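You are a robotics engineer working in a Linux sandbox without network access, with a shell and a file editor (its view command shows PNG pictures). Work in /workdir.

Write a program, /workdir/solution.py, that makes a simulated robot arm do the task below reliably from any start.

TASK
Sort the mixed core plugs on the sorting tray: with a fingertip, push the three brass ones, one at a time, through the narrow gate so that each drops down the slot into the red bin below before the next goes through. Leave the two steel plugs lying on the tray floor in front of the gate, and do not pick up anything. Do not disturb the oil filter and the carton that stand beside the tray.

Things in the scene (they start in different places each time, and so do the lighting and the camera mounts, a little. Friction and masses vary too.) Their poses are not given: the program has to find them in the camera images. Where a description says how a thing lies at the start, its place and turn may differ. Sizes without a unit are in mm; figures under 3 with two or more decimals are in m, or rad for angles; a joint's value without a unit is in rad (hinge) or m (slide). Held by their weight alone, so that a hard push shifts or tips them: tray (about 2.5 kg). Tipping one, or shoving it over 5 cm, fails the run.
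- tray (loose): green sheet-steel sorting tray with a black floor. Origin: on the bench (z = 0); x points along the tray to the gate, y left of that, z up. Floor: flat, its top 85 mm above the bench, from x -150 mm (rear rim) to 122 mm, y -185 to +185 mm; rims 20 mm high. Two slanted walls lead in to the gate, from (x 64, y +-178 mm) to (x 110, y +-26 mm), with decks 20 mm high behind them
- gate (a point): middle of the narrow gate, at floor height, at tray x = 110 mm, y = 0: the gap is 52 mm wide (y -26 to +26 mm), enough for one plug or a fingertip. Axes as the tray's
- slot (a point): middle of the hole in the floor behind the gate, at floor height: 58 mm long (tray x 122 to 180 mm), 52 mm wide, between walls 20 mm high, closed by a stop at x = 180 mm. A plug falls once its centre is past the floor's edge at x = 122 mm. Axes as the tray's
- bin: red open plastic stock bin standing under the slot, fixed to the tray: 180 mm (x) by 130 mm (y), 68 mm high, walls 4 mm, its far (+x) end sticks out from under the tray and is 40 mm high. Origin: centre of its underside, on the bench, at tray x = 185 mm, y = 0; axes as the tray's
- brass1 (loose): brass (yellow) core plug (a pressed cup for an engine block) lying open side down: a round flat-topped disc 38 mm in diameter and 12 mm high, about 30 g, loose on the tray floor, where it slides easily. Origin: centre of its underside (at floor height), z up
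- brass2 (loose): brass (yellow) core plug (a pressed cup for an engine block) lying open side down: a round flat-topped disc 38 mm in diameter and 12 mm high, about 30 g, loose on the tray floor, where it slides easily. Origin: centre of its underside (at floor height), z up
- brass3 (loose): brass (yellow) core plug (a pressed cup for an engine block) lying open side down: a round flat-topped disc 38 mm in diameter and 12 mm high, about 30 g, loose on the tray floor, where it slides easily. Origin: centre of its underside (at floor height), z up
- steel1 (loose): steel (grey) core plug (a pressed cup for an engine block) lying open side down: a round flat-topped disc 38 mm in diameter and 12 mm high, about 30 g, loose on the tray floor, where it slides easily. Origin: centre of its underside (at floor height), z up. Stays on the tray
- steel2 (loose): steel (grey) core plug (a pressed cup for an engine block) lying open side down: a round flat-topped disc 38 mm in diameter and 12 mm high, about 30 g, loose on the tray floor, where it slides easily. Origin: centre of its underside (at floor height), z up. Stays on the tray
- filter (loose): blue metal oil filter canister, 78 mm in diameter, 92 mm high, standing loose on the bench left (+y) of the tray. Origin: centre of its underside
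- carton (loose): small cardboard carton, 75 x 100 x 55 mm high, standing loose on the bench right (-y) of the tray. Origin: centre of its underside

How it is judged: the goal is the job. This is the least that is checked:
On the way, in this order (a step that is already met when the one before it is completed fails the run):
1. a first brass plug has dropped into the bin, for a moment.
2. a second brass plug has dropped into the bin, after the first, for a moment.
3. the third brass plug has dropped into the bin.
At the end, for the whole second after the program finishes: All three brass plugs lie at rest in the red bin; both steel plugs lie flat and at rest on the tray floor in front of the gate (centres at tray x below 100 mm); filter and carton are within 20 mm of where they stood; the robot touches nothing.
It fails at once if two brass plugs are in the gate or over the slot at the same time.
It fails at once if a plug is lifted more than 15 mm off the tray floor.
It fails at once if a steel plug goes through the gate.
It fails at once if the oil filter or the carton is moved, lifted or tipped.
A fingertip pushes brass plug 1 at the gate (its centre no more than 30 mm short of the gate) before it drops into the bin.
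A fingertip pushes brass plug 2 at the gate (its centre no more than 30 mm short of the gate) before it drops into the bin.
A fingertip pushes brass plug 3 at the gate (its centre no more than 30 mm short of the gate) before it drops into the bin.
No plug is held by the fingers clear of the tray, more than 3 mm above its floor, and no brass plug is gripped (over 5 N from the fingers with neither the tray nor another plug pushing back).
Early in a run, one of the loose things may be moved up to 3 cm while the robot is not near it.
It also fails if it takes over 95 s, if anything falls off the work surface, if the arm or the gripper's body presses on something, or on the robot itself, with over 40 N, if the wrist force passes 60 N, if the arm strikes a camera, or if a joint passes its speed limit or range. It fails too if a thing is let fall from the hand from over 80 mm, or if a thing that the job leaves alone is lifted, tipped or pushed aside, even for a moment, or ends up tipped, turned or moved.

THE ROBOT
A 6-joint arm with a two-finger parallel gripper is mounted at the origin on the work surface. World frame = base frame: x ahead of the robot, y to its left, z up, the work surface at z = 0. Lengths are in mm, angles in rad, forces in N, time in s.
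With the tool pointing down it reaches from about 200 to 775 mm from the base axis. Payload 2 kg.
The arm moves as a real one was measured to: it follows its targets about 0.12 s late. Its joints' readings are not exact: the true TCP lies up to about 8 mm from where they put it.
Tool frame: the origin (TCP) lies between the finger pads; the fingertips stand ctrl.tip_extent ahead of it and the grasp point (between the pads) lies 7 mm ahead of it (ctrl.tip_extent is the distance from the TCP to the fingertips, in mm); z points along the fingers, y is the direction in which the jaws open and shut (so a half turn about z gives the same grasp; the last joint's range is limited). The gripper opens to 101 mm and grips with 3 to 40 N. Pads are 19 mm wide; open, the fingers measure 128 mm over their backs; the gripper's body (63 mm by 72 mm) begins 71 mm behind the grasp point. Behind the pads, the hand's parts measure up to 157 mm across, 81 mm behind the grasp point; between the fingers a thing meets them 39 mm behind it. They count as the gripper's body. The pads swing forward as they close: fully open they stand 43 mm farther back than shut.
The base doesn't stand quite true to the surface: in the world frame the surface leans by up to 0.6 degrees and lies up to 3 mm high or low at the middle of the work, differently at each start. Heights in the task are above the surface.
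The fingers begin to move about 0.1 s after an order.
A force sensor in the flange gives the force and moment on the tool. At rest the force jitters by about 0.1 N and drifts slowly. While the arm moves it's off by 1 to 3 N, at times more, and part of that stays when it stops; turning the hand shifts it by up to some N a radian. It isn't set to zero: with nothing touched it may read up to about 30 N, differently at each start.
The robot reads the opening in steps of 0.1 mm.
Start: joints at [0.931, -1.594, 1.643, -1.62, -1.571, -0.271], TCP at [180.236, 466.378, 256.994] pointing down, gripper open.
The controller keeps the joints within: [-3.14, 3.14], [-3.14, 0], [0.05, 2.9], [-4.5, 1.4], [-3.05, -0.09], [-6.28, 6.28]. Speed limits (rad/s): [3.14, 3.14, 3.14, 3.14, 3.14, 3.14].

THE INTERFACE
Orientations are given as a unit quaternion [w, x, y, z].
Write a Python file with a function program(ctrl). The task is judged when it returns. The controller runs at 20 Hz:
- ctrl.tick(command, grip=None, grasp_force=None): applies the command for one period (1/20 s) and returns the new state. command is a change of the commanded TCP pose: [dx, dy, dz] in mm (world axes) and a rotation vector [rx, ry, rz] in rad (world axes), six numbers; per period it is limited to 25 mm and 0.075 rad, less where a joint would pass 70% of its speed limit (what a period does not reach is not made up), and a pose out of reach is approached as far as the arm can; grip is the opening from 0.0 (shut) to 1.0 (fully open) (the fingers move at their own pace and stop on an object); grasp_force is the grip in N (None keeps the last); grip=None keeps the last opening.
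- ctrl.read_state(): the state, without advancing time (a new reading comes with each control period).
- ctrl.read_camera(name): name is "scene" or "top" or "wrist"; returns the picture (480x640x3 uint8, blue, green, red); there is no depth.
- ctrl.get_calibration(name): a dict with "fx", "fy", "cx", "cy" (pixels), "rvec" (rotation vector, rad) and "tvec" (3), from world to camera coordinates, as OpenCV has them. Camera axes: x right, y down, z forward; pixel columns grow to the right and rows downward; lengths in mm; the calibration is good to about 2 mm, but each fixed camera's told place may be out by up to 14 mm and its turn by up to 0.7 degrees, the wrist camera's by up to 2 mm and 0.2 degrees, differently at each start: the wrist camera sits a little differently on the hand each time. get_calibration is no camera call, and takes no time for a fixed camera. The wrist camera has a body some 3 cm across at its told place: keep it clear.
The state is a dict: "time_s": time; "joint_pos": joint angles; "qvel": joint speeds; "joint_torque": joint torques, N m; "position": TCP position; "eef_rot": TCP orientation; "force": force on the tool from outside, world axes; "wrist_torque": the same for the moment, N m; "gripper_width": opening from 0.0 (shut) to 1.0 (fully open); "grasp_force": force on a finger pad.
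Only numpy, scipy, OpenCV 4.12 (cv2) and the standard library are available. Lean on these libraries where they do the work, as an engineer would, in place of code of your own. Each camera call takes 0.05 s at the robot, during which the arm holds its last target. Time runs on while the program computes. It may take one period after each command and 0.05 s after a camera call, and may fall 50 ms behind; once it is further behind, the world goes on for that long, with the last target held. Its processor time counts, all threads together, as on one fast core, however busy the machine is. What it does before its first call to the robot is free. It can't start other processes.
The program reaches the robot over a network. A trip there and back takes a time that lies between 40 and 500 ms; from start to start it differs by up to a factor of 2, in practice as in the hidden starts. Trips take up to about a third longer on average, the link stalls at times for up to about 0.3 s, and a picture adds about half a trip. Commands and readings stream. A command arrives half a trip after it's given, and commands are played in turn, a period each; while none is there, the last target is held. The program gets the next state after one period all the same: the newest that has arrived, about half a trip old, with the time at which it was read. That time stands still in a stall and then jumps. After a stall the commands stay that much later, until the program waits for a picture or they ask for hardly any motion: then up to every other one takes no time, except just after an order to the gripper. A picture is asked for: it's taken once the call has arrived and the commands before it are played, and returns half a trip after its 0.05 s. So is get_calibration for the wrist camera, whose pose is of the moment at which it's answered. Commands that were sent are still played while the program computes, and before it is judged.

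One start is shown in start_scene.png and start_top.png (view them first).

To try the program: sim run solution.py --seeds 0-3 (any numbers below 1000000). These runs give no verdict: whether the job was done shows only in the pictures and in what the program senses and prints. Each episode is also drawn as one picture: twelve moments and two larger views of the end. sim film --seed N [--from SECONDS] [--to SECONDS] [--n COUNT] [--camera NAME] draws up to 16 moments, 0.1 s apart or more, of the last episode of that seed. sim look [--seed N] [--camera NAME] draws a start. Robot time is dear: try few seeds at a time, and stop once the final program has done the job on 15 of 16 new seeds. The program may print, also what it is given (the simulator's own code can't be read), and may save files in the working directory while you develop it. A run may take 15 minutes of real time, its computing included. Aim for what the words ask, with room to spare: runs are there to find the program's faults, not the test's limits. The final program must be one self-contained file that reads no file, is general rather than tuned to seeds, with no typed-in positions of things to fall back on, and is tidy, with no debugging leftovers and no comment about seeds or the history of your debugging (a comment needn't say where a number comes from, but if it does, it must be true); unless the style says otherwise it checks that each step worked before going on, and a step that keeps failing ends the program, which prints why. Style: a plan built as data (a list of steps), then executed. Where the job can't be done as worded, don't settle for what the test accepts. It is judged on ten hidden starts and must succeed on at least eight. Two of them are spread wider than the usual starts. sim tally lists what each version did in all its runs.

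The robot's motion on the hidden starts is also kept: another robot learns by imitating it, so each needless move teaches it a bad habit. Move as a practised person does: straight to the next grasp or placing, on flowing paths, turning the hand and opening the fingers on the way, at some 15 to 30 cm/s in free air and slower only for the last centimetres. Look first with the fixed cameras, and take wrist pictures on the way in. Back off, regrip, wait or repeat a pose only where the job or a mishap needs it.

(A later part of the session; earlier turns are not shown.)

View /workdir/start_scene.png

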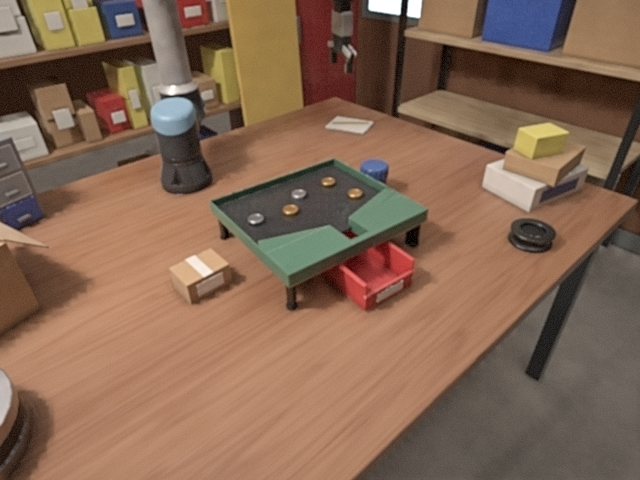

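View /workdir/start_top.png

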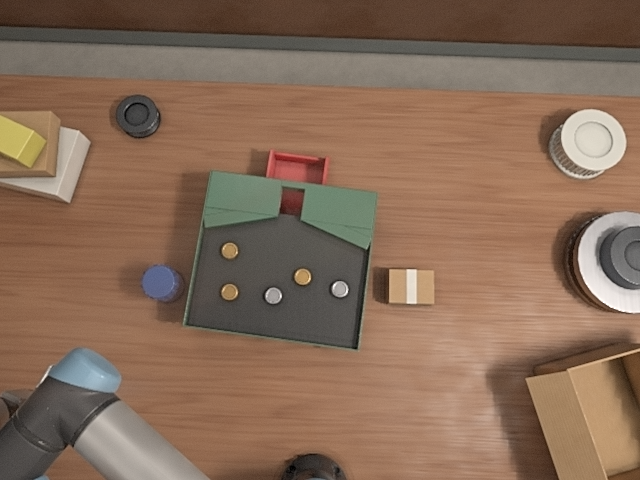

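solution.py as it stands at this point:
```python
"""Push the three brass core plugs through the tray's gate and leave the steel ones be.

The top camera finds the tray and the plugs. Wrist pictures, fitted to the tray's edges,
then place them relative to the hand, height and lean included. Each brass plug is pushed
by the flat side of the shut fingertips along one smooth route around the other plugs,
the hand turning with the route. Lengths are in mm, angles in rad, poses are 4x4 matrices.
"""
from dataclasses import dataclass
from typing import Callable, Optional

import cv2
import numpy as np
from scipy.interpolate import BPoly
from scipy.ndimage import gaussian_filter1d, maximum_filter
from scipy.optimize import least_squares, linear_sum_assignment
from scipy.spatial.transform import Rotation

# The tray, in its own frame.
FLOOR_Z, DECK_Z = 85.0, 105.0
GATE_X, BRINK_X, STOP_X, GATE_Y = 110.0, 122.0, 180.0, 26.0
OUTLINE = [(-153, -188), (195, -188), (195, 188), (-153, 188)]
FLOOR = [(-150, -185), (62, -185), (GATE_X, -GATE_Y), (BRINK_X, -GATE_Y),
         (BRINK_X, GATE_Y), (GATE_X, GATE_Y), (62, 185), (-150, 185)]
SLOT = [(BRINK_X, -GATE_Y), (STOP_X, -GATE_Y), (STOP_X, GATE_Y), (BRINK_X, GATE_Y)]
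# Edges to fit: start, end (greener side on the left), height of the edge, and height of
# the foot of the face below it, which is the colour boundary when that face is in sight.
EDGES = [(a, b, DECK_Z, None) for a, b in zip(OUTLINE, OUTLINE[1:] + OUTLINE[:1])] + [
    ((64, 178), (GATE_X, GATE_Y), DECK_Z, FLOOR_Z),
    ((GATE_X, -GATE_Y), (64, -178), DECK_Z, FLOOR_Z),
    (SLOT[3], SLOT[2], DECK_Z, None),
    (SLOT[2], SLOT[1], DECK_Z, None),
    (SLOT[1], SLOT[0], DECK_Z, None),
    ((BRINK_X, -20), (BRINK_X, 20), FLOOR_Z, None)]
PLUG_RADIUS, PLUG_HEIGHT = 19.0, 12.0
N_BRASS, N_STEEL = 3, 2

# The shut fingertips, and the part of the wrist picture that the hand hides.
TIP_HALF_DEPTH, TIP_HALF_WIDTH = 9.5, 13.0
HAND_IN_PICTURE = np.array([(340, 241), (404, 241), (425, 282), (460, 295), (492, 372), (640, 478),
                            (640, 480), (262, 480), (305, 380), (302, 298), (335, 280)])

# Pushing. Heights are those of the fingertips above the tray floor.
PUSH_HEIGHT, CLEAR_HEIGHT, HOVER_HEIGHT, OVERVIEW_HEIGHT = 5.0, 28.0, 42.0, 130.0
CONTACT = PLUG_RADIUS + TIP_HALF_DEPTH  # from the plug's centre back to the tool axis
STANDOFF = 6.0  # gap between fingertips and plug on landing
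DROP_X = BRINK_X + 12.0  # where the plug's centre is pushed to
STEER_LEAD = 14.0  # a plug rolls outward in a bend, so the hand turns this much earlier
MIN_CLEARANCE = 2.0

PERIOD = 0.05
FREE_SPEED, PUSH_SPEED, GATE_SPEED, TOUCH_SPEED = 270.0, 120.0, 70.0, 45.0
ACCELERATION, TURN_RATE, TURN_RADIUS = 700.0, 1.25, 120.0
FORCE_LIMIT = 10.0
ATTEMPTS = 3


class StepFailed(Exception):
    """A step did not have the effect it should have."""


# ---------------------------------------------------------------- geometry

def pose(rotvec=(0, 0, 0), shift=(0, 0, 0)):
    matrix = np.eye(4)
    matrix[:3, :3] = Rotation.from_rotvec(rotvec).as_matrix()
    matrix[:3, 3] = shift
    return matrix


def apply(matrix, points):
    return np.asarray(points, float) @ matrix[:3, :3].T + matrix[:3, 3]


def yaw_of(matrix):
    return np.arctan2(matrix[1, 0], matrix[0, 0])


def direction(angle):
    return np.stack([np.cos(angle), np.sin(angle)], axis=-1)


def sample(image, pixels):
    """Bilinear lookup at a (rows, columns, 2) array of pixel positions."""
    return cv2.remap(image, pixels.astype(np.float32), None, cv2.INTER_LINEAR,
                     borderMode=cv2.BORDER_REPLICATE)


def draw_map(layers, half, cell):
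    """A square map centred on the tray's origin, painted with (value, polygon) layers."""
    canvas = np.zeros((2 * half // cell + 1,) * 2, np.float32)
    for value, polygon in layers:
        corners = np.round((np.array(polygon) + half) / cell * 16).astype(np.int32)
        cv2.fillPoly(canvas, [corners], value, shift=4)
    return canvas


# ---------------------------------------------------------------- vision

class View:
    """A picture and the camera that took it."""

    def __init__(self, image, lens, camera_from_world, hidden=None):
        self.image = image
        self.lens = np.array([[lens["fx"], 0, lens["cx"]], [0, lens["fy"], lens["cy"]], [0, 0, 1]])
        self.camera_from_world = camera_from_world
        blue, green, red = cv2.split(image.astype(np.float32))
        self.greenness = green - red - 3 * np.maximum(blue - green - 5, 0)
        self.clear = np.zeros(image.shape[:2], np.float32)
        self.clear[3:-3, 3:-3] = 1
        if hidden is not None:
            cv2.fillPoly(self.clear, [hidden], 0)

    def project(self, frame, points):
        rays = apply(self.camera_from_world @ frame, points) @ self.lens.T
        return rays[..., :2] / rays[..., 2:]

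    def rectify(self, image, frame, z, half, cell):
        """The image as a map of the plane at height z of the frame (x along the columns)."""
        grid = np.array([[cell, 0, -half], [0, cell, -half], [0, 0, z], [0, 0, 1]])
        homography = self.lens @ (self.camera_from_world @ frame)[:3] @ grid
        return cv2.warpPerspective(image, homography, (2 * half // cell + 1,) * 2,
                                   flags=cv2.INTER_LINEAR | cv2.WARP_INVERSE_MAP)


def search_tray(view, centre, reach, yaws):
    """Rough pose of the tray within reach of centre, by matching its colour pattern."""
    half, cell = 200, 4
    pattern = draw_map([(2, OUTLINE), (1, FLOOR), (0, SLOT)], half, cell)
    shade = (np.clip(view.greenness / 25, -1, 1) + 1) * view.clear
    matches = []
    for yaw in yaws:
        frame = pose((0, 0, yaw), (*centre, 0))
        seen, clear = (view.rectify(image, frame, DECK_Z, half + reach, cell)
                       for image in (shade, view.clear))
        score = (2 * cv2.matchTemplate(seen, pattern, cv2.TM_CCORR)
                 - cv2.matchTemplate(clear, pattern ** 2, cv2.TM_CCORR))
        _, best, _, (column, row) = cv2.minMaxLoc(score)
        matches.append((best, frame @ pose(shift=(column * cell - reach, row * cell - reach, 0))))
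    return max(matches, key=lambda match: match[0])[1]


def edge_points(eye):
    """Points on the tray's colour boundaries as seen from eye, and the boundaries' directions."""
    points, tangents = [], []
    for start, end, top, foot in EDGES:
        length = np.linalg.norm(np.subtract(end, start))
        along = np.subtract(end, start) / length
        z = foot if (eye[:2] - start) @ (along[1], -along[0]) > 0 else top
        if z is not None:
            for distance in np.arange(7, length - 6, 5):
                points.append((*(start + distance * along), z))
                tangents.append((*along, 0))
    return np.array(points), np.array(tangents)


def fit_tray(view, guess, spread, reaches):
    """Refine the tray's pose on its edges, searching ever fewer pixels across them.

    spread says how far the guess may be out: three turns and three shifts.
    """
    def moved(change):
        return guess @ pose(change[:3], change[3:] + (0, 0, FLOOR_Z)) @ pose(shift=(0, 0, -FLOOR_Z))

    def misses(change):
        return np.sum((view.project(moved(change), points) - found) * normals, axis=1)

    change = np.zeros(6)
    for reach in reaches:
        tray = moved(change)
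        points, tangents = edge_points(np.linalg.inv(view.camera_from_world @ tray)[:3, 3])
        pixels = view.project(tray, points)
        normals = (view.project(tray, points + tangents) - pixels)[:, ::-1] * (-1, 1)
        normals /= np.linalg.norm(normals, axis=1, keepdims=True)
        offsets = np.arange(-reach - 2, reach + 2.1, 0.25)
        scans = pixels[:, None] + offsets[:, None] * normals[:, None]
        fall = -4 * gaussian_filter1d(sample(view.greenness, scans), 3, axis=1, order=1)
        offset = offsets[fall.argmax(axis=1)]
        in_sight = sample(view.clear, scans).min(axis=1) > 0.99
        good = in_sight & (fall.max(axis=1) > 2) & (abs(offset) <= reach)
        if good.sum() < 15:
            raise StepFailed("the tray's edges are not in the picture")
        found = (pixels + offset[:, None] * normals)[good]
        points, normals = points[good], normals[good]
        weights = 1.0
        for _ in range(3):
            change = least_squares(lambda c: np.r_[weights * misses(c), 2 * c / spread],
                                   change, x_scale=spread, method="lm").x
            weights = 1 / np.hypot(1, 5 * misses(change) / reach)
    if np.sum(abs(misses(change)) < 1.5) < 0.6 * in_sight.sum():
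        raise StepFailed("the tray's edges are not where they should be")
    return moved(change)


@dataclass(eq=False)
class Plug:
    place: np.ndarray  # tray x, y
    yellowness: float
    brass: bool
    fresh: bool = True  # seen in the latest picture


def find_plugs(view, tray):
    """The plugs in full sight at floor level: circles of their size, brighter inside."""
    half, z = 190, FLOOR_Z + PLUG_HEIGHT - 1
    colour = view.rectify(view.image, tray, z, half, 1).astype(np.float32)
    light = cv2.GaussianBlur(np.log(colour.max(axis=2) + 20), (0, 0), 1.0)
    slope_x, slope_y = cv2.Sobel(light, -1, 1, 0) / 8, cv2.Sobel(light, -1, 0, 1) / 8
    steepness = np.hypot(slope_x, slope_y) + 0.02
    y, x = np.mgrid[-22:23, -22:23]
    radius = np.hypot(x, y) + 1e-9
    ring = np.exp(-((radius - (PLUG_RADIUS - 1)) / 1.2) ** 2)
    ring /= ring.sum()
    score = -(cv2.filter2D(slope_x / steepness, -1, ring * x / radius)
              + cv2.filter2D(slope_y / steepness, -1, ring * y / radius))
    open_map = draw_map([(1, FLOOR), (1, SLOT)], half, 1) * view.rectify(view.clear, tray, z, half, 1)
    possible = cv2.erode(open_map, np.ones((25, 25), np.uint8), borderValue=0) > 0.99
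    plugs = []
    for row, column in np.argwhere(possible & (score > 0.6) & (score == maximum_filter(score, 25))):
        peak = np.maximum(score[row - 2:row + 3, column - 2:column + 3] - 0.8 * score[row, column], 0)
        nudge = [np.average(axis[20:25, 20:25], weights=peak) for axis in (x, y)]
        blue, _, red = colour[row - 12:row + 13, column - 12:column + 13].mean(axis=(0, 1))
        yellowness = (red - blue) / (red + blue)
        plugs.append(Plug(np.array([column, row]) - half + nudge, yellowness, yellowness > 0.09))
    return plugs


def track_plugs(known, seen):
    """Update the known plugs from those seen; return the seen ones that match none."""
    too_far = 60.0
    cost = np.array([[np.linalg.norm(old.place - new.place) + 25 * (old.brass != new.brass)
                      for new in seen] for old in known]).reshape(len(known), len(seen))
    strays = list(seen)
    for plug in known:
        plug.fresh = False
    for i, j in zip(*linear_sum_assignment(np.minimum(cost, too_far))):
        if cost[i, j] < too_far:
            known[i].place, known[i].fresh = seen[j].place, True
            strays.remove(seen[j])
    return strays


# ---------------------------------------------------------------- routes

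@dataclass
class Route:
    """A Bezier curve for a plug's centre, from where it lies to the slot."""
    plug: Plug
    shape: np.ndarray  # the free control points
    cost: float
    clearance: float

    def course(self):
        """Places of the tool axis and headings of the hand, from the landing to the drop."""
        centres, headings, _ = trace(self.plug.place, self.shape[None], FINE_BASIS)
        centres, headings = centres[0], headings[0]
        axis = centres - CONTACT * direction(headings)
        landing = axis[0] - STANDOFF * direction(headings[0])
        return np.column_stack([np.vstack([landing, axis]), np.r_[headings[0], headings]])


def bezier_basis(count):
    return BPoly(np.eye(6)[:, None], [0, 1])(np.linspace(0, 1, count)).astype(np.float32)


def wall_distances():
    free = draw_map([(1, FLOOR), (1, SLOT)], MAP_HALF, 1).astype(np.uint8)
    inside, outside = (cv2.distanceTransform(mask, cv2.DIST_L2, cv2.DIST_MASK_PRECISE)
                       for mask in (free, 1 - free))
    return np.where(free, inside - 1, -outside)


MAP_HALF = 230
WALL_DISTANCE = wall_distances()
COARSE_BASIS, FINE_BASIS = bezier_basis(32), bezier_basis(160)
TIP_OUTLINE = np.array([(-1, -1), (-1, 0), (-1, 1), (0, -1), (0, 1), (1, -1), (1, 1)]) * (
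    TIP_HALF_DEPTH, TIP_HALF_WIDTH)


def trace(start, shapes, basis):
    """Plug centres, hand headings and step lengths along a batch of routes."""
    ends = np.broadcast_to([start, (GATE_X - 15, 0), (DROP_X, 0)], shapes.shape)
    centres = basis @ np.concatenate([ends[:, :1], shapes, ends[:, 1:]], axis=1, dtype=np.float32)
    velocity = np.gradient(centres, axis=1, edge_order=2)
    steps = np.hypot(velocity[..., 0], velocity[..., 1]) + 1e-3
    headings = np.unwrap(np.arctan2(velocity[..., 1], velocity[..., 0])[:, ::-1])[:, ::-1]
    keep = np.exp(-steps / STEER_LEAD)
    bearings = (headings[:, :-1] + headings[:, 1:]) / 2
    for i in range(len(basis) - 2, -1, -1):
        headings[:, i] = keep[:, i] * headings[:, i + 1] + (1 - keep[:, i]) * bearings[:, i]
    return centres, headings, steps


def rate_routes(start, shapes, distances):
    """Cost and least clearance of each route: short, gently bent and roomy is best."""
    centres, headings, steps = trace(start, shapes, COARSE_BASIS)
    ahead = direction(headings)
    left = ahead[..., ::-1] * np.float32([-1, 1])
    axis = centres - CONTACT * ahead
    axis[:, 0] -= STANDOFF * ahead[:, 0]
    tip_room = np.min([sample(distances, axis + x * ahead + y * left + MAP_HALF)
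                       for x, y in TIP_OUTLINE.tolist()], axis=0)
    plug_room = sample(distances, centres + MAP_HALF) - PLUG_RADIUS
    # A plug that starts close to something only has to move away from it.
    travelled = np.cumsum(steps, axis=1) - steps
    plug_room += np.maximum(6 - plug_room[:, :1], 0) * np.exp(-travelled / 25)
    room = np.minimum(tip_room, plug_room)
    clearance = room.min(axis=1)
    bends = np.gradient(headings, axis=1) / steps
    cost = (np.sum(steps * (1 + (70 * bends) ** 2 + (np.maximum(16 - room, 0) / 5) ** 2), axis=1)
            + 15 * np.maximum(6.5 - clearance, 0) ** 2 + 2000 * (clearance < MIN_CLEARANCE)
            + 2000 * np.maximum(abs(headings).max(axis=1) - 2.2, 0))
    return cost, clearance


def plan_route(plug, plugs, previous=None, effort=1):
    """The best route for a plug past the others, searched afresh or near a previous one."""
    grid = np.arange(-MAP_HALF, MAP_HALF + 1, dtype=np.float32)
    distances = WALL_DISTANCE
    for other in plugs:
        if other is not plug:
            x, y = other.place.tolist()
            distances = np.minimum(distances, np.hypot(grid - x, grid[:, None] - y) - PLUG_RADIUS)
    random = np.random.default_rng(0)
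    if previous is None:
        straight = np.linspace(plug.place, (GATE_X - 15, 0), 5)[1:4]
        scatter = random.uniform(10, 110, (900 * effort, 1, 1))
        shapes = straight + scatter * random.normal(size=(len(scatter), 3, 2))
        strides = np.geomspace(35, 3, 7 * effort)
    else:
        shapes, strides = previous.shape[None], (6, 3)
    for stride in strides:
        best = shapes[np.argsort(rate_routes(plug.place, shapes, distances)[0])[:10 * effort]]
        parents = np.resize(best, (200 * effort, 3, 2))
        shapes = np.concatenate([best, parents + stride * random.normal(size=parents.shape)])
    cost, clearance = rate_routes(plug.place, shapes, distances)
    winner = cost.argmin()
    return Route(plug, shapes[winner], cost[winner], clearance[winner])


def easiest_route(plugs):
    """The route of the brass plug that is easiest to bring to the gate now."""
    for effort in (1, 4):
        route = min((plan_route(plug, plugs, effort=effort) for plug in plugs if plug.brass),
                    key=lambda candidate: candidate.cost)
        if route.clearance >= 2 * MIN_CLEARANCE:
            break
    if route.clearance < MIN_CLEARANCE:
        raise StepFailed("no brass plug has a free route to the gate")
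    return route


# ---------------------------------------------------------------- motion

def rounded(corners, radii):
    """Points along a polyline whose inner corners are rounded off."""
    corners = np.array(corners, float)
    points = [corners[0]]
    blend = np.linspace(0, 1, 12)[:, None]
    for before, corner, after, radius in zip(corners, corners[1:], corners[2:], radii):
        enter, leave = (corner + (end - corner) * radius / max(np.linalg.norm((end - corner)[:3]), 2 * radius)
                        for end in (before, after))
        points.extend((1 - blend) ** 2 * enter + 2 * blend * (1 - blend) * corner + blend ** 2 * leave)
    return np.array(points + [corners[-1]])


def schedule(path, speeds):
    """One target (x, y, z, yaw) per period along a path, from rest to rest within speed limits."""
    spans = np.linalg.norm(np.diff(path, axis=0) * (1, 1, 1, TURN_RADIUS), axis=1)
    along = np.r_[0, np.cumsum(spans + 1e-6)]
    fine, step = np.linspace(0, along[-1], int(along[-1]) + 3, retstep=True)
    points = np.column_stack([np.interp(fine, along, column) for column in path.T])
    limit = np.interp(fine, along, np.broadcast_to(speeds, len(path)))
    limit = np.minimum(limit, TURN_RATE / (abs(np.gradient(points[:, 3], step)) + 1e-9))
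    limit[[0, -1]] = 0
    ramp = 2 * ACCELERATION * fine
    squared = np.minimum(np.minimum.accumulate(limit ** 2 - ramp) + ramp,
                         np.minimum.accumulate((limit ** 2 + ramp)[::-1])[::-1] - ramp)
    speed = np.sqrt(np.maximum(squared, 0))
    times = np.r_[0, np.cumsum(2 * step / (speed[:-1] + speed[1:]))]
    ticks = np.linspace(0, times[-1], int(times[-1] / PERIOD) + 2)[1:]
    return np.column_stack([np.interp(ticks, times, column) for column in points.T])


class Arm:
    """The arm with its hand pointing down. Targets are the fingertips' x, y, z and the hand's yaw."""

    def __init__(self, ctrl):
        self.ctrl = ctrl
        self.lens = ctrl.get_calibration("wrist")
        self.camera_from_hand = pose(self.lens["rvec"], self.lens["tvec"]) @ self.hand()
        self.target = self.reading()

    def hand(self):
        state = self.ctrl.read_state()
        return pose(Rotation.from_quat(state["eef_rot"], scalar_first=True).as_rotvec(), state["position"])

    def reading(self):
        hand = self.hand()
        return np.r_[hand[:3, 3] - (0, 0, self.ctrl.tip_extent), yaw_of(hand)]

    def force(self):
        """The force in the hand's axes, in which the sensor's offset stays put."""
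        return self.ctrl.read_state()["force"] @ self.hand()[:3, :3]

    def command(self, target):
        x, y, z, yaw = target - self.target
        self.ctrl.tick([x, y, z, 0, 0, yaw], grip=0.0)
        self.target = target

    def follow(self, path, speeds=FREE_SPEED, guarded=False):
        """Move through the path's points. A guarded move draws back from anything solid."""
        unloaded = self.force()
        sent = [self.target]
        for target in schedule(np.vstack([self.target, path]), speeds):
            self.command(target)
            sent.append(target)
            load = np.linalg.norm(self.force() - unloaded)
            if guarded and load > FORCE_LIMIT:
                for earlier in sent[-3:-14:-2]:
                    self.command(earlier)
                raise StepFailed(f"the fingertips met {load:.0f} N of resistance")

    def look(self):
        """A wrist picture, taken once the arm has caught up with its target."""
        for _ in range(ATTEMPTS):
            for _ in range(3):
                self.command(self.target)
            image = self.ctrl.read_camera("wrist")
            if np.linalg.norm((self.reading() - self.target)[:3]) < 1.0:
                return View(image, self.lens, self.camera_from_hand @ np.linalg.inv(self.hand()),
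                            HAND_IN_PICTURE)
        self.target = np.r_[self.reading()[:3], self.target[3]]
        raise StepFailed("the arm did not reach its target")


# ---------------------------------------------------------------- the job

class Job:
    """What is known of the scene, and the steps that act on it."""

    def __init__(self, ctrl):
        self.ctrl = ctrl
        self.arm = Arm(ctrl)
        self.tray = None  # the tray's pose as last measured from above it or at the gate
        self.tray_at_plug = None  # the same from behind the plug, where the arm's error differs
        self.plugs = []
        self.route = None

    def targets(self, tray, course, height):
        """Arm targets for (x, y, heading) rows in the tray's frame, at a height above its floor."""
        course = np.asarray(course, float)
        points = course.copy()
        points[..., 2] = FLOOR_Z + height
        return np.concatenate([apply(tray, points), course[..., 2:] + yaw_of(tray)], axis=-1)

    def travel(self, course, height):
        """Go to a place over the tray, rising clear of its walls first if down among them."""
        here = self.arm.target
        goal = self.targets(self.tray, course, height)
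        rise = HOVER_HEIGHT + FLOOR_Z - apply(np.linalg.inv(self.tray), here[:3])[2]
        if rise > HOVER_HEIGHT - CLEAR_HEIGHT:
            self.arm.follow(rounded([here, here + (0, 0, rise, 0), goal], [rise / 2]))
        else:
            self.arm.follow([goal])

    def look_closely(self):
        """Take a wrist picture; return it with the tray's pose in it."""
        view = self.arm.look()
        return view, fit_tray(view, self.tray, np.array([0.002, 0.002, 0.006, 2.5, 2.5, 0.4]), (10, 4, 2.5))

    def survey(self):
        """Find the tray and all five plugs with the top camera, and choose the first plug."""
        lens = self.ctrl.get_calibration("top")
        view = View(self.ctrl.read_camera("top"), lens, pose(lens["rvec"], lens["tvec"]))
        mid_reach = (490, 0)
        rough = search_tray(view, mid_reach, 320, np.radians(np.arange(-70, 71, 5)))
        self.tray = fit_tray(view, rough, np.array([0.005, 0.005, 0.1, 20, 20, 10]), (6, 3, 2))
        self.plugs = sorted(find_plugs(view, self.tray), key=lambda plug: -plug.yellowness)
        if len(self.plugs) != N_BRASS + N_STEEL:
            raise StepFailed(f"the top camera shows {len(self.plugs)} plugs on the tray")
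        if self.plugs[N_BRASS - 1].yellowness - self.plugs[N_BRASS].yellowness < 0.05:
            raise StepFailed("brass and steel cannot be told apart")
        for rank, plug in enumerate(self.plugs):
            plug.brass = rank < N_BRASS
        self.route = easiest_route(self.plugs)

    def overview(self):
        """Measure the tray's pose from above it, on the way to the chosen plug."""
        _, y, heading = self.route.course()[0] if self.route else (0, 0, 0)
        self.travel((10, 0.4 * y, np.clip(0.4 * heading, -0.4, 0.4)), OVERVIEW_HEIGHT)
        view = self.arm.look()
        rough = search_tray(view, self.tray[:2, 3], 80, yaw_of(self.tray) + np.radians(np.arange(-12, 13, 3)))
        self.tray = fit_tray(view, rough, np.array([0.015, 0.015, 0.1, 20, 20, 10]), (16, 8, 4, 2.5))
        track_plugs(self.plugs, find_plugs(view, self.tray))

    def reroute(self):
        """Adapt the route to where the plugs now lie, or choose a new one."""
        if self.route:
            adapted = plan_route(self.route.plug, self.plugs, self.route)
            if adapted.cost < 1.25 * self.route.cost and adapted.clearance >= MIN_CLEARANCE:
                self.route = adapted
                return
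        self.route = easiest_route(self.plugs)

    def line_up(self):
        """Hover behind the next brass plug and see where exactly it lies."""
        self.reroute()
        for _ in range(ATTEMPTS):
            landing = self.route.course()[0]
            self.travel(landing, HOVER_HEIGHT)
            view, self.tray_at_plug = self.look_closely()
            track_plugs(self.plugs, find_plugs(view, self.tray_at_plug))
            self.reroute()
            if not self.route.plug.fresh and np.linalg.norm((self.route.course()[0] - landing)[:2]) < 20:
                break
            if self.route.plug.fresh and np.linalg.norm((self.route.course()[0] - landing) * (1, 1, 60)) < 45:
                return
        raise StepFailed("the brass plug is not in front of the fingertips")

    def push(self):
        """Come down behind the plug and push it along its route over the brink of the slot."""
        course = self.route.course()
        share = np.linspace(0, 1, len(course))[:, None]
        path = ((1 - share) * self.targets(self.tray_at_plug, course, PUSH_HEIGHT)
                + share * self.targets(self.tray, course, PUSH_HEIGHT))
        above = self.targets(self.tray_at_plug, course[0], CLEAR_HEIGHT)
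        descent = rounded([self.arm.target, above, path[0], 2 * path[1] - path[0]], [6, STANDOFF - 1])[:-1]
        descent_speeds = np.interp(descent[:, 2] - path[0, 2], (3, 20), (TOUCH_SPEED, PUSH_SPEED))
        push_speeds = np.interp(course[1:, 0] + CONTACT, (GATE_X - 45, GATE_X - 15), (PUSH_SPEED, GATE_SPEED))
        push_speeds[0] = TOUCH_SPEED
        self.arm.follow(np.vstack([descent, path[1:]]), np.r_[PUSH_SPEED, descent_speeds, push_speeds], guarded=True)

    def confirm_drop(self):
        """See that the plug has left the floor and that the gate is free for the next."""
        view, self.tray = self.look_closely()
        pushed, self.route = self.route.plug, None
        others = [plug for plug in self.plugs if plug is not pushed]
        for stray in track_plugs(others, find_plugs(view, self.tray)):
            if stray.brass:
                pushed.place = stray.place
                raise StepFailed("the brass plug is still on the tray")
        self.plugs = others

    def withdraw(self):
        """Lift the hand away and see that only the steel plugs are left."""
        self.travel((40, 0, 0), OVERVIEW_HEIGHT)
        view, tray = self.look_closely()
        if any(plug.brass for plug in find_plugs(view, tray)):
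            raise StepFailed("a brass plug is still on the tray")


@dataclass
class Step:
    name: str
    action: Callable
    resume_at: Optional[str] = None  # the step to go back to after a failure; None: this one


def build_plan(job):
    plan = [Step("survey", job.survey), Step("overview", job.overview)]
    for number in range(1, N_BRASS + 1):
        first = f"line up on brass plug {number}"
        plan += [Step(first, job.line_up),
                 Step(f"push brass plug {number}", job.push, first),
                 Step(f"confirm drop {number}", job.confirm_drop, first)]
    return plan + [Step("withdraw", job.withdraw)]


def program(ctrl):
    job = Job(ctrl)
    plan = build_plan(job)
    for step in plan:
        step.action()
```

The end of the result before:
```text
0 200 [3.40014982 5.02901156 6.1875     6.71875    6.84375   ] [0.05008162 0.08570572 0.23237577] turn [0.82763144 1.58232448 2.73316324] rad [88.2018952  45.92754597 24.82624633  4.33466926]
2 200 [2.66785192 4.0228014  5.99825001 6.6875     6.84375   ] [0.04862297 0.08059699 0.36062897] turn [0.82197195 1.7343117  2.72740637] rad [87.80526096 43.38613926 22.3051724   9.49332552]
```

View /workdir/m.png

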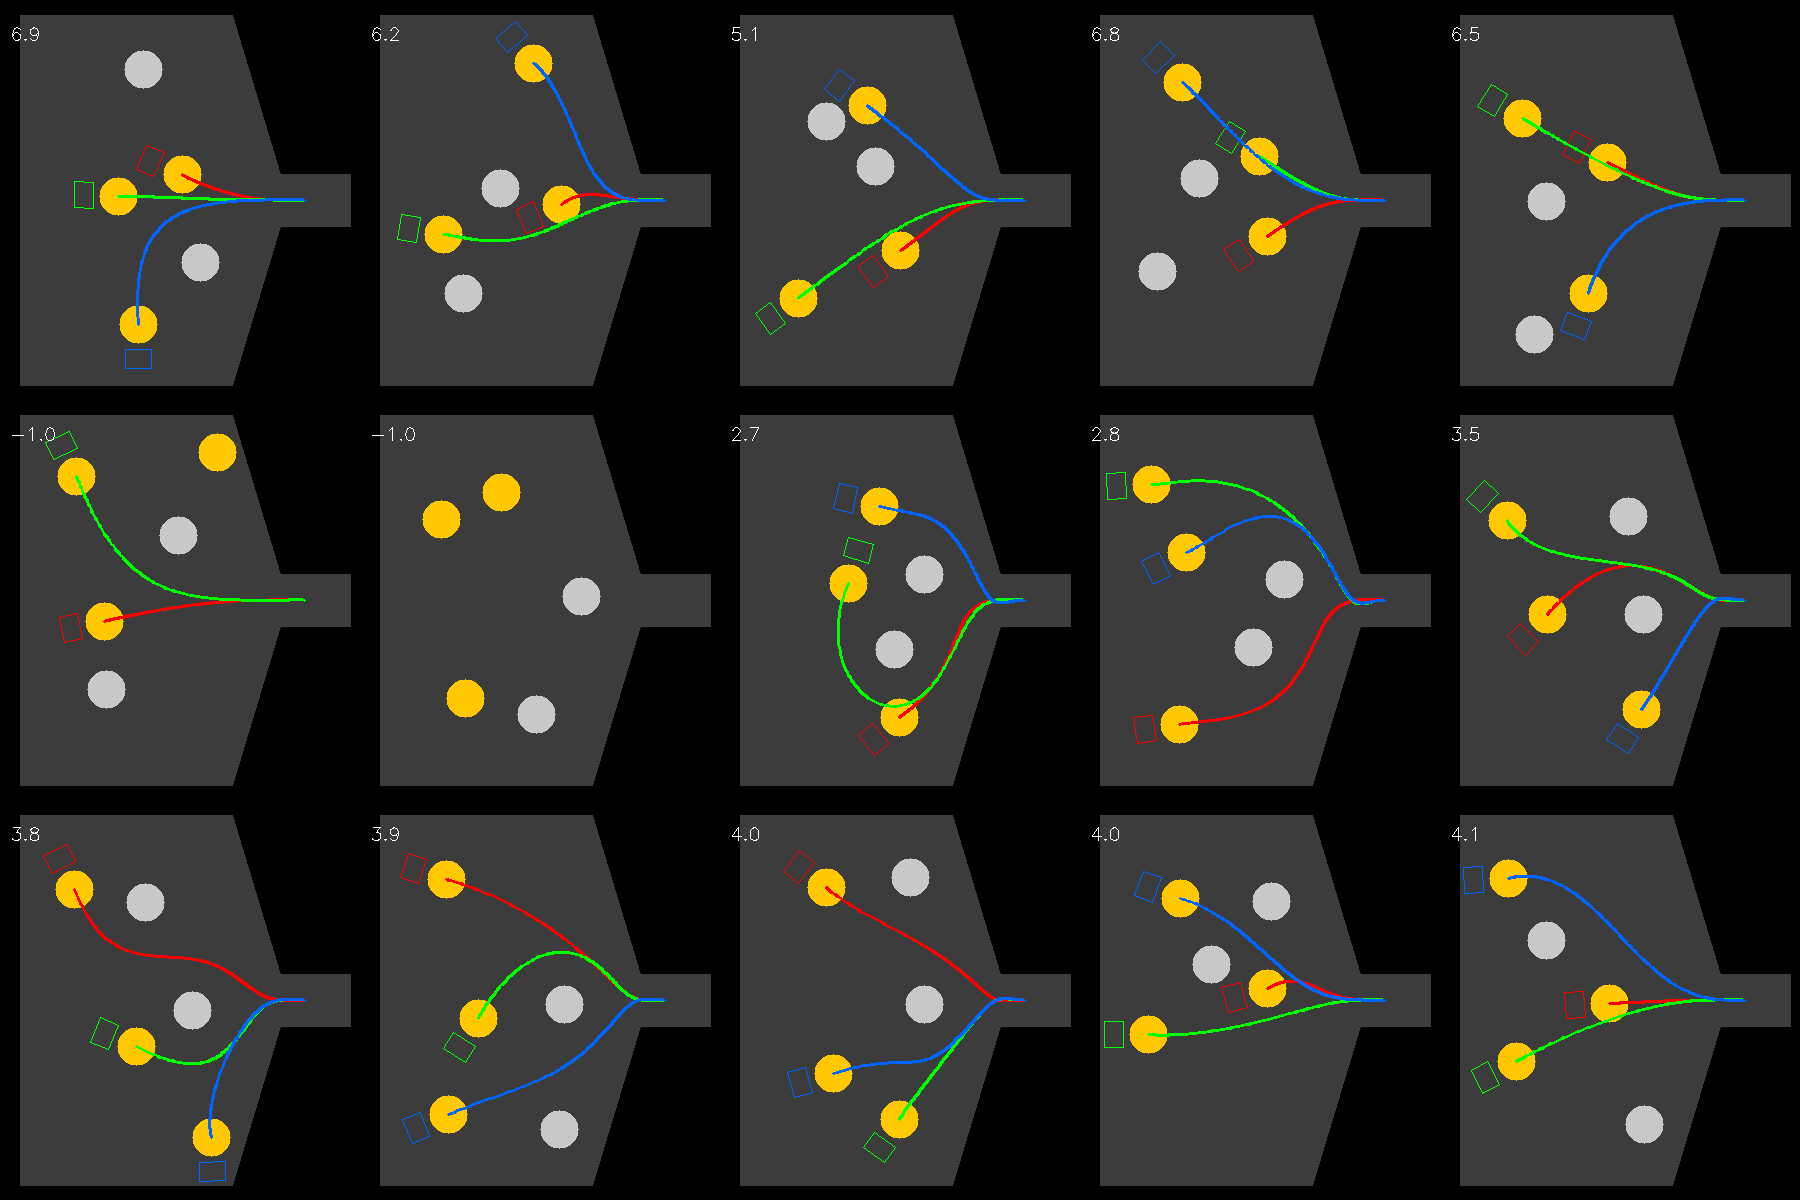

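```bash
cd /workdir; cat > tail1.py <<'E'

import pickle
np.set_printoptions(precision=1,suppress=True,linewidth=200)
LOG=[]
_look=Arm.look
def look(self):
    v=_look(self);LOG.append((v.image,v.lens,v.camera_from_world,self.target));return v
Arm.look=look
_follow=Arm.follow
def program(ctrl):
    job=Job(ctrl)
    def follow(self,path,speeds=FREE_SPEED,guarded=False):
        if not guarded: return _follow(self,path,speeds)
        n=len(path);cuts=[0,n-155,n-120,n-80,n-45,n]
        print('  route',job.route.plug.place,'clr',job.route.clearance,'head',np.degrees(job.route.course()[[0,40,80,115],2]))
        for a,b in zip(cuts,cuts[1:]):
            _follow(self,path[a:b],speeds[a:b+1],True)
            if b<n:
                v=self.look();P=find_plugs(v,job.tray);t=self.target
                R=[(apply(job.tray,[*p.place,85])[:2]-t[:2],p) for p in P];d,p=min(R,key=lambda r:np.linalg.norm(r[0]))
                print('    at',p.place,'ahead %.1f left %.1f'%(d@direction(t[3]),d@direction(t[3]+np.pi/2)))
    Arm.follow=follow
    try:
        for step in build_plan(job):
            step.action();print('%.2f'%ctrl.read_state()['time_s'],step.name)
    except StepFailed as e: print('FAIL',e)
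    print([(p.place,p.brass) for p in job.plugs])
    pickle.dump(LOG,open('data/r_%d_%d.pkl'%(job.tray[0,3],job.tray[1,3]),'wb'))
E
cat solution.py tail1.py > dev.py; sim run dev.py --seeds 0,1,4; ls data/r_*
```

```text
seed 0: stopped at 9.39 s: the program stopped with an error, or used up its computing time (9.39 s, 0.28 s of it while the program computed)
  peaks (forces smoothed over 0.04 s; joint_speed as a share of its limit): {'wrist_N': 1.31, 'joint_speed': 0.47}
  printed:
    Traceback (most recent call last):
      File "/workdir/dev.py", line 598, in program
        step.action();print('%.2f'%ctrl.read_state()['time_s'],step.name)
        ~~~~~~~~~~~^^
      File "/workdir/dev.py", line 531, in push
        self.arm.follow(np.vstack([descent, path[1:]]), np.r_[PUSH_SPEED, descent_speeds, push_speeds], guarded=True)
        ~~~~~~~~~~~~~~~^^^^^^^^^^^^^^^^^^^^^^^^^^^^^^^^^^^^^^^^^^^^^^^^^^^^^^^^^^^^^^^^^^^^^^^^^^^^^^^^^^^^^^^^^^^^^^
      File "/workdir/dev.py", line 593, in follow
        R=[(apply(job.tray,[*p.place,85])[:2]-t[:2],p) for p in P];d,p=min(R,key=lambda r:np.linalg.norm(r[0]))
                                                                       ~~~^^^^^^^^^^^^^^^^^^^^^^^^^^^^^^^^^^^^^
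    ValueError: min() iterable argument is empty
    0.35 survey
    3.68 overview
    5.09 line up on brass plug 1
      route [  26.1 -108.9] clr 6.84375 head [76.9 64.9 37.8  8.2]
        at [-58.4 -77.2] ahead 40.0 left 90.9
        at [-15.  -23.5] ahead 52.0 left 67.6
        at [31.9 25.3] ahead 32.6 left 58.9
seed 1: stopped at 18.97 s: the program stopped with an error, or used up its computing time (18.97 s, 0.39 s of it while the program computed)
  peaks (forces smoothed over 0.04 s; joint_speed as a share of its limit): {'wrist_N': 1.87, 'joint_speed': 0.46}
  printed:
    Traceback (most recent call last):
      File "/workdir/dev.py", line 598, in program
        step.action();print('%.2f'%ctrl.read_state()['time_s'],step.name)
        ~~~~~~~~~~~^^
      File "/workdir/dev.py", line 531, in push
        self.arm.follow(np.vstack([descent, path[1:]]), np.r_[PUSH_SPEED, descent_speeds, push_speeds], guarded=True)
        ~~~~~~~~~~~~~~~^^^^^^^^^^^^^^^^^^^^^^^^^^^^^^^^^^^^^^^^^^^^^^^^^^^^^^^^^^^^^^^^^^^^^^^^^^^^^^^^^^^^^^^^^^^^^^
      File "/workdir/dev.py", line 593, in follow
        R=[(apply(job.tray,[*p.place,85])[:2]-t[:2],p) for p in P];d,p=min(R,key=lambda r:np.linalg.norm(r[0]))
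                                                                       ~~~^^^^^^^^^^^^^^^^^^^^^^^^^^^^^^^^^^^^^
    ValueError: min() iterable argument is empty
    0.36 survey
    2.66 overview
    3.88 line up on brass plug 1
      route [-22.9  50.9] clr 6.9375 head [-32.8 -30.  -19.7  -6.3]
        at [ 28.6 118. ] ahead 34.3 left 83.9
        at [ 29.1 118.1] ahead 15.8 left 85.3
        at [-59.  -86.8] ahead -27.9 left -129.4
        at [79.5  4.3] ahead 28.5 left 1.3
    8.44 push brass plug 1
    8.75 confirm drop 1
    10.55 line up on brass plug 2
      route [-61.7 -88.8] clr 6.9375 head [38.4 35.1 21.3  3.6]
        at [  19.4 -122. ] ahead 71.3 left -75.3
        at [  20.  -121.2] ahead 19.4 left -75.2
        at [  20.4 -119.6] ahead -31.5 left -88.3
        at [84.2 -0.5] ahead 28.6 left 1.5
    15.66 push brass plug 2
    15.98 confirm drop 2
    17.91 line up on brass plug 3
      route [ 27.4 117.7] clr 6.84375 head [-79.3 -73.1 -48.3 -13.1]
seed 4: stopped at 19.99 s: the program stopped with an error, or used up its computing time (19.99 s, 0.21 s of it while the program computed)
  peaks (forces smoothed over 0.04 s; joint_speed as a share of its limit): {'wrist_N': 1.93, 'joint_speed': 0.48}
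  printed:
    Traceback (most recent call last):
      File "/workdir/dev.py", line 598, in program
        step.action();print('%.2f'%ctrl.read_state()['time_s'],step.name)
        ~~~~~~~~~~~^^
      File "/workdir/dev.py", line 531, in push
        self.arm.follow(np.vstack([descent, path[1:]]), np.r_[PUSH_SPEED, descent_speeds, push_speeds], guarded=True)
        ~~~~~~~~~~~~~~~^^^^^^^^^^^^^^^^^^^^^^^^^^^^^^^^^^^^^^^^^^^^^^^^^^^^^^^^^^^^^^^^^^^^^^^^^^^^^^^^^^^^^^^^^^^^^^
      File "/workdir/dev.py", line 593, in follow
        R=[(apply(job.tray,[*p.place,85])[:2]-t[:2],p) for p in P];d,p=min(R,key=lambda r:np.linalg.norm(r[0]))
                                                                       ~~~^^^^^^^^^^^^^^^^^^^^^^^^^^^^^^^^^^^^^
    ValueError: min() iterable argument is empty
    0.25 survey
    3.46 overview
    4.68 line up on brass plug 1
      route [-31.3  22. ] clr 6.990755 head [-13.1 -12.3  -7.5  -1.9]
        at [-49.1 -87.2] ahead 35.6 left -109.9
        at [-48.9 -87.1] ahead 4.1 left -109.5
        at [ 36.  -87.3] ahead 31.0 left -92.8
        at [84.   0.9] ahead 29.1 left 0.1
    8.92 push brass plug 1
    9.19 confirm drop 1
    10.97 line up on brass plug 2
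      route [-98.4 -48.1] clr 6.40625 head [26.6 21.9 10.9  2.3]
        at [-48.8 -88.8] ahead 55.3 left -56.8
        at [-48.7 -88.5] ahead 23.1 left -57.3
        at [ 35.8 -88.1] ahead 50.5 left -82.8
        at [60.8 -1.6] ahead 29.1 left 0.1
    15.91 push brass plug 2
    16.23 confirm drop 2
    18.12 line up on brass plug 3
      route [  6.3 133.4] clr 6.21875 head [-82.8 -71.1 -42.6 -11.4]
        at [  5.2 133. ] ahead 29.3 left 0.1
seed 0 drawn, picture: /workdir/pics/film_14_0.png
seed 1 drawn, picture: /workdir/pics/film_14_1.png
seed 4 drawn, picture: /workdir/pics/film_14_4.png
3 run
ls: cannot access 'data/r_*': No such file or directory
```

```bash
cd /workdir; sed -i 's/cv2.erode(open_map, np.ones((25, 25), np.uint8), borderValue=0)/cv2.erode(open_map, (radius <= 10).astype(np.uint8), borderValue=0)/' solution.py; sed -i 's/;d,p=min(R,key/;d,p=min(R+[(np.array([999.,999]),job.route.plug)],key/' tail1.py; cat solution.py tail1.py > dev.py; sim run dev.py --seeds 0,4,7; ls data/r_*
cat > sheet.py <<'E'
import cv2,numpy as np,pickle,sys
o=[]
for f in sys.argv[1:]:
    L=pickle.load(open(f,'rb'));I=[cv2.resize(l[0],(320,240),interpolation=cv2.INTER_AREA) for l in L]
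    I+=[I[0]*0]*(-len(I)%7)
    o+=[np.hstack(I[i:i+7]) for i in range(0,len(I),7)]
cv2.imwrite('m.png',np.vstack(o))
E
python3 sheet.py data/r_*
```

View /workdir/m.png

```text
seed 0: ran (29.33 s, 0.62 s of it while the program computed)
  peaks (forces smoothed over 0.04 s; joint_speed as a share of its limit): {'wrist_N': 2.04, 'joint_speed': 0.48}
  printed:
    0.26 survey
    3.67 overview
    5.07 line up on brass plug 1
      route [  26.  -108.9] clr 6.875 head [77.  64.7 35.1  6.8]
        at [  28.3 -108.8] ahead 28.5 left -0.2
        at [ 36.9 -70.7] ahead 28.3 left 0.1
        at [ 66.3 -21.6] ahead 28.4 left -0.0
        at [95.7 -2.9] ahead 28.3 left -0.3
    10.22 push brass plug 1
    10.53 confirm drop 1
    12.26 line up on brass plug 2
      route [-60.5 -77.5] clr 6.78125 head [-0.3 24.3 44.  20.7]
        at [-56.5 -79.1] ahead 28.1 left -0.1
        at [ -7.  -76.6] ahead 28.3 left 0.0
        at [ 42.1 -44.3] ahead 28.2 left 0.0
        at [ 78.9 -10.7] ahead 28.2 left -0.1
    17.90 push brass plug 2
    18.19 confirm drop 2
    20.01 line up on brass plug 3
      route [ 23.  126.1] clr 3.806507 head [-54.1 -60.2 -29.7   0.4]
        at [ 25.3 123.7] ahead 27.9 left -0.3
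        at [64.1 60.7] ahead 27.9 left -0.3
        at [92.7  9.9] ahead 28.3 left -0.3
        at [103.5   0.2] ahead 28.5 left -0.3
    26.27 push brass plug 3
    26.57 confirm drop 3
    27.95 withdraw
    [(array([-16.7, -24. ]), False), (array([31.3, 24.7]), False)]
seed 4: ran (26.32 s, 0.46 s of it while the program computed)
  peaks (forces smoothed over 0.04 s; joint_speed as a share of its limit): {'wrist_N': 1.9, 'joint_speed': 0.49}
  printed:
    0.31 survey
    3.52 overview
    4.78 line up on brass plug 1
      route [-31.3  22. ] clr 6.990755 head [-13.1 -12.2  -7.5  -1.9]
        at [-30.8  21.7] ahead 29.1 left 0.1
        at [-1.5 15. ] ahead 29.1 left 0.2
        at [46.   5.2] ahead 29.2 left 0.0
        at [84.   0.9] ahead 29.2 left 0.1
    9.04 push brass plug 1
    9.32 confirm drop 1
    11.16 line up on brass plug 2
      route [-98.3 -48. ] clr 6.4375 head [26.5 21.9 10.9  2.3]
        at [-97.4 -49.9] ahead 29.1 left -0.2
        at [-64.7 -33.3] ahead 29.0 left -0.1
        at [ -0.9 -10.9] ahead 29.0 left -0.1
        at [60.8 -1.6] ahead 29.1 left 0.1
    16.12 push brass plug 2
    16.39 confirm drop 2
    18.18 line up on brass plug 3
      route [  6.4 133.4] clr 6.25 head [-64.3 -67.5 -55.8 -18.9]
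        at [  5.2 133.3] ahead 29.4 left 0.2
        at [ 18.3 105.4] ahead 29.3 left 0.1
        at [44.5 46.5] ahead 29.4 left -0.0
        at [77.5  8.8] ahead 29.1 left 0.1
    23.48 push brass plug 3
    23.76 confirm drop 3
    24.99 withdraw
    [(array([-49.3, -86.9]), False), (array([ 35.3, -87.6]), False)]
seed 7: ran (26.62 s, 0.52 s of it while the program computed)
  peaks (forces smoothed over 0.04 s; joint_speed as a share of its limit): {'wrist_N': 1.96, 'joint_speed': 0.44}
  printed:
    0.33 survey
    2.97 overview
    4.19 line up on brass plug 1
      route [ 24.2 -77.4] clr 6.96875 head [61.3 51.8 24.3  3.1]
        at [ 25.8 -74.7] ahead 29.8 left 0.3
        at [ 42.9 -44.2] ahead 29.9 left 0.2
        at [ 73.2 -10.9] ahead 29.9 left 0.3
        at [98.  -0.2] ahead 30.0 left 0.7
    8.89 push brass plug 1
    9.22 confirm drop 1
    11.00 line up on brass plug 2
      route [-99.7  34.9] clr 6.125 head [-32.9 -20.7  -1.2   2.8]
        at [-99.   34.4] ahead 29.4 left 0.3
        at [-64.2  14.4] ahead 29.5 left 0.9
        at [ 1.3 -2.2] ahead 29.8 left 0.6
        at [62.8 -1. ] ahead 29.7 left 0.5
    16.23 push brass plug 2
    16.54 confirm drop 2
    18.38 line up on brass plug 3
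      route [-63.5 137.2] clr 6.65625 head [-47.  -49.6 -41.1 -15.3]
        at [-63.5 136.7] ahead 29.1 left 0.3
        at [-34.  105.3] ahead 28.9 left 1.2
        at [19.9 44.8] ahead 29.0 left 1.3
        at [70.7  8.7] ahead 29.4 left 1.0
    23.72 push brass plug 3
    24.00 confirm drop 3
    25.23 withdraw
    [(array([-37.3, -55.6]), False), (array([ 22.5, 124.2]), False)]
seed 0 drawn, picture: /workdir/pics/film_17_0.png
seed 4 drawn, picture: /workdir/pics/film_17_4.png
seed 7 drawn, picture: /workdir/pics/film_17_7.png
3 run
data/r_504_177.pkl
data/r_519_-80.pkl
data/r_565_-34.pkl
```

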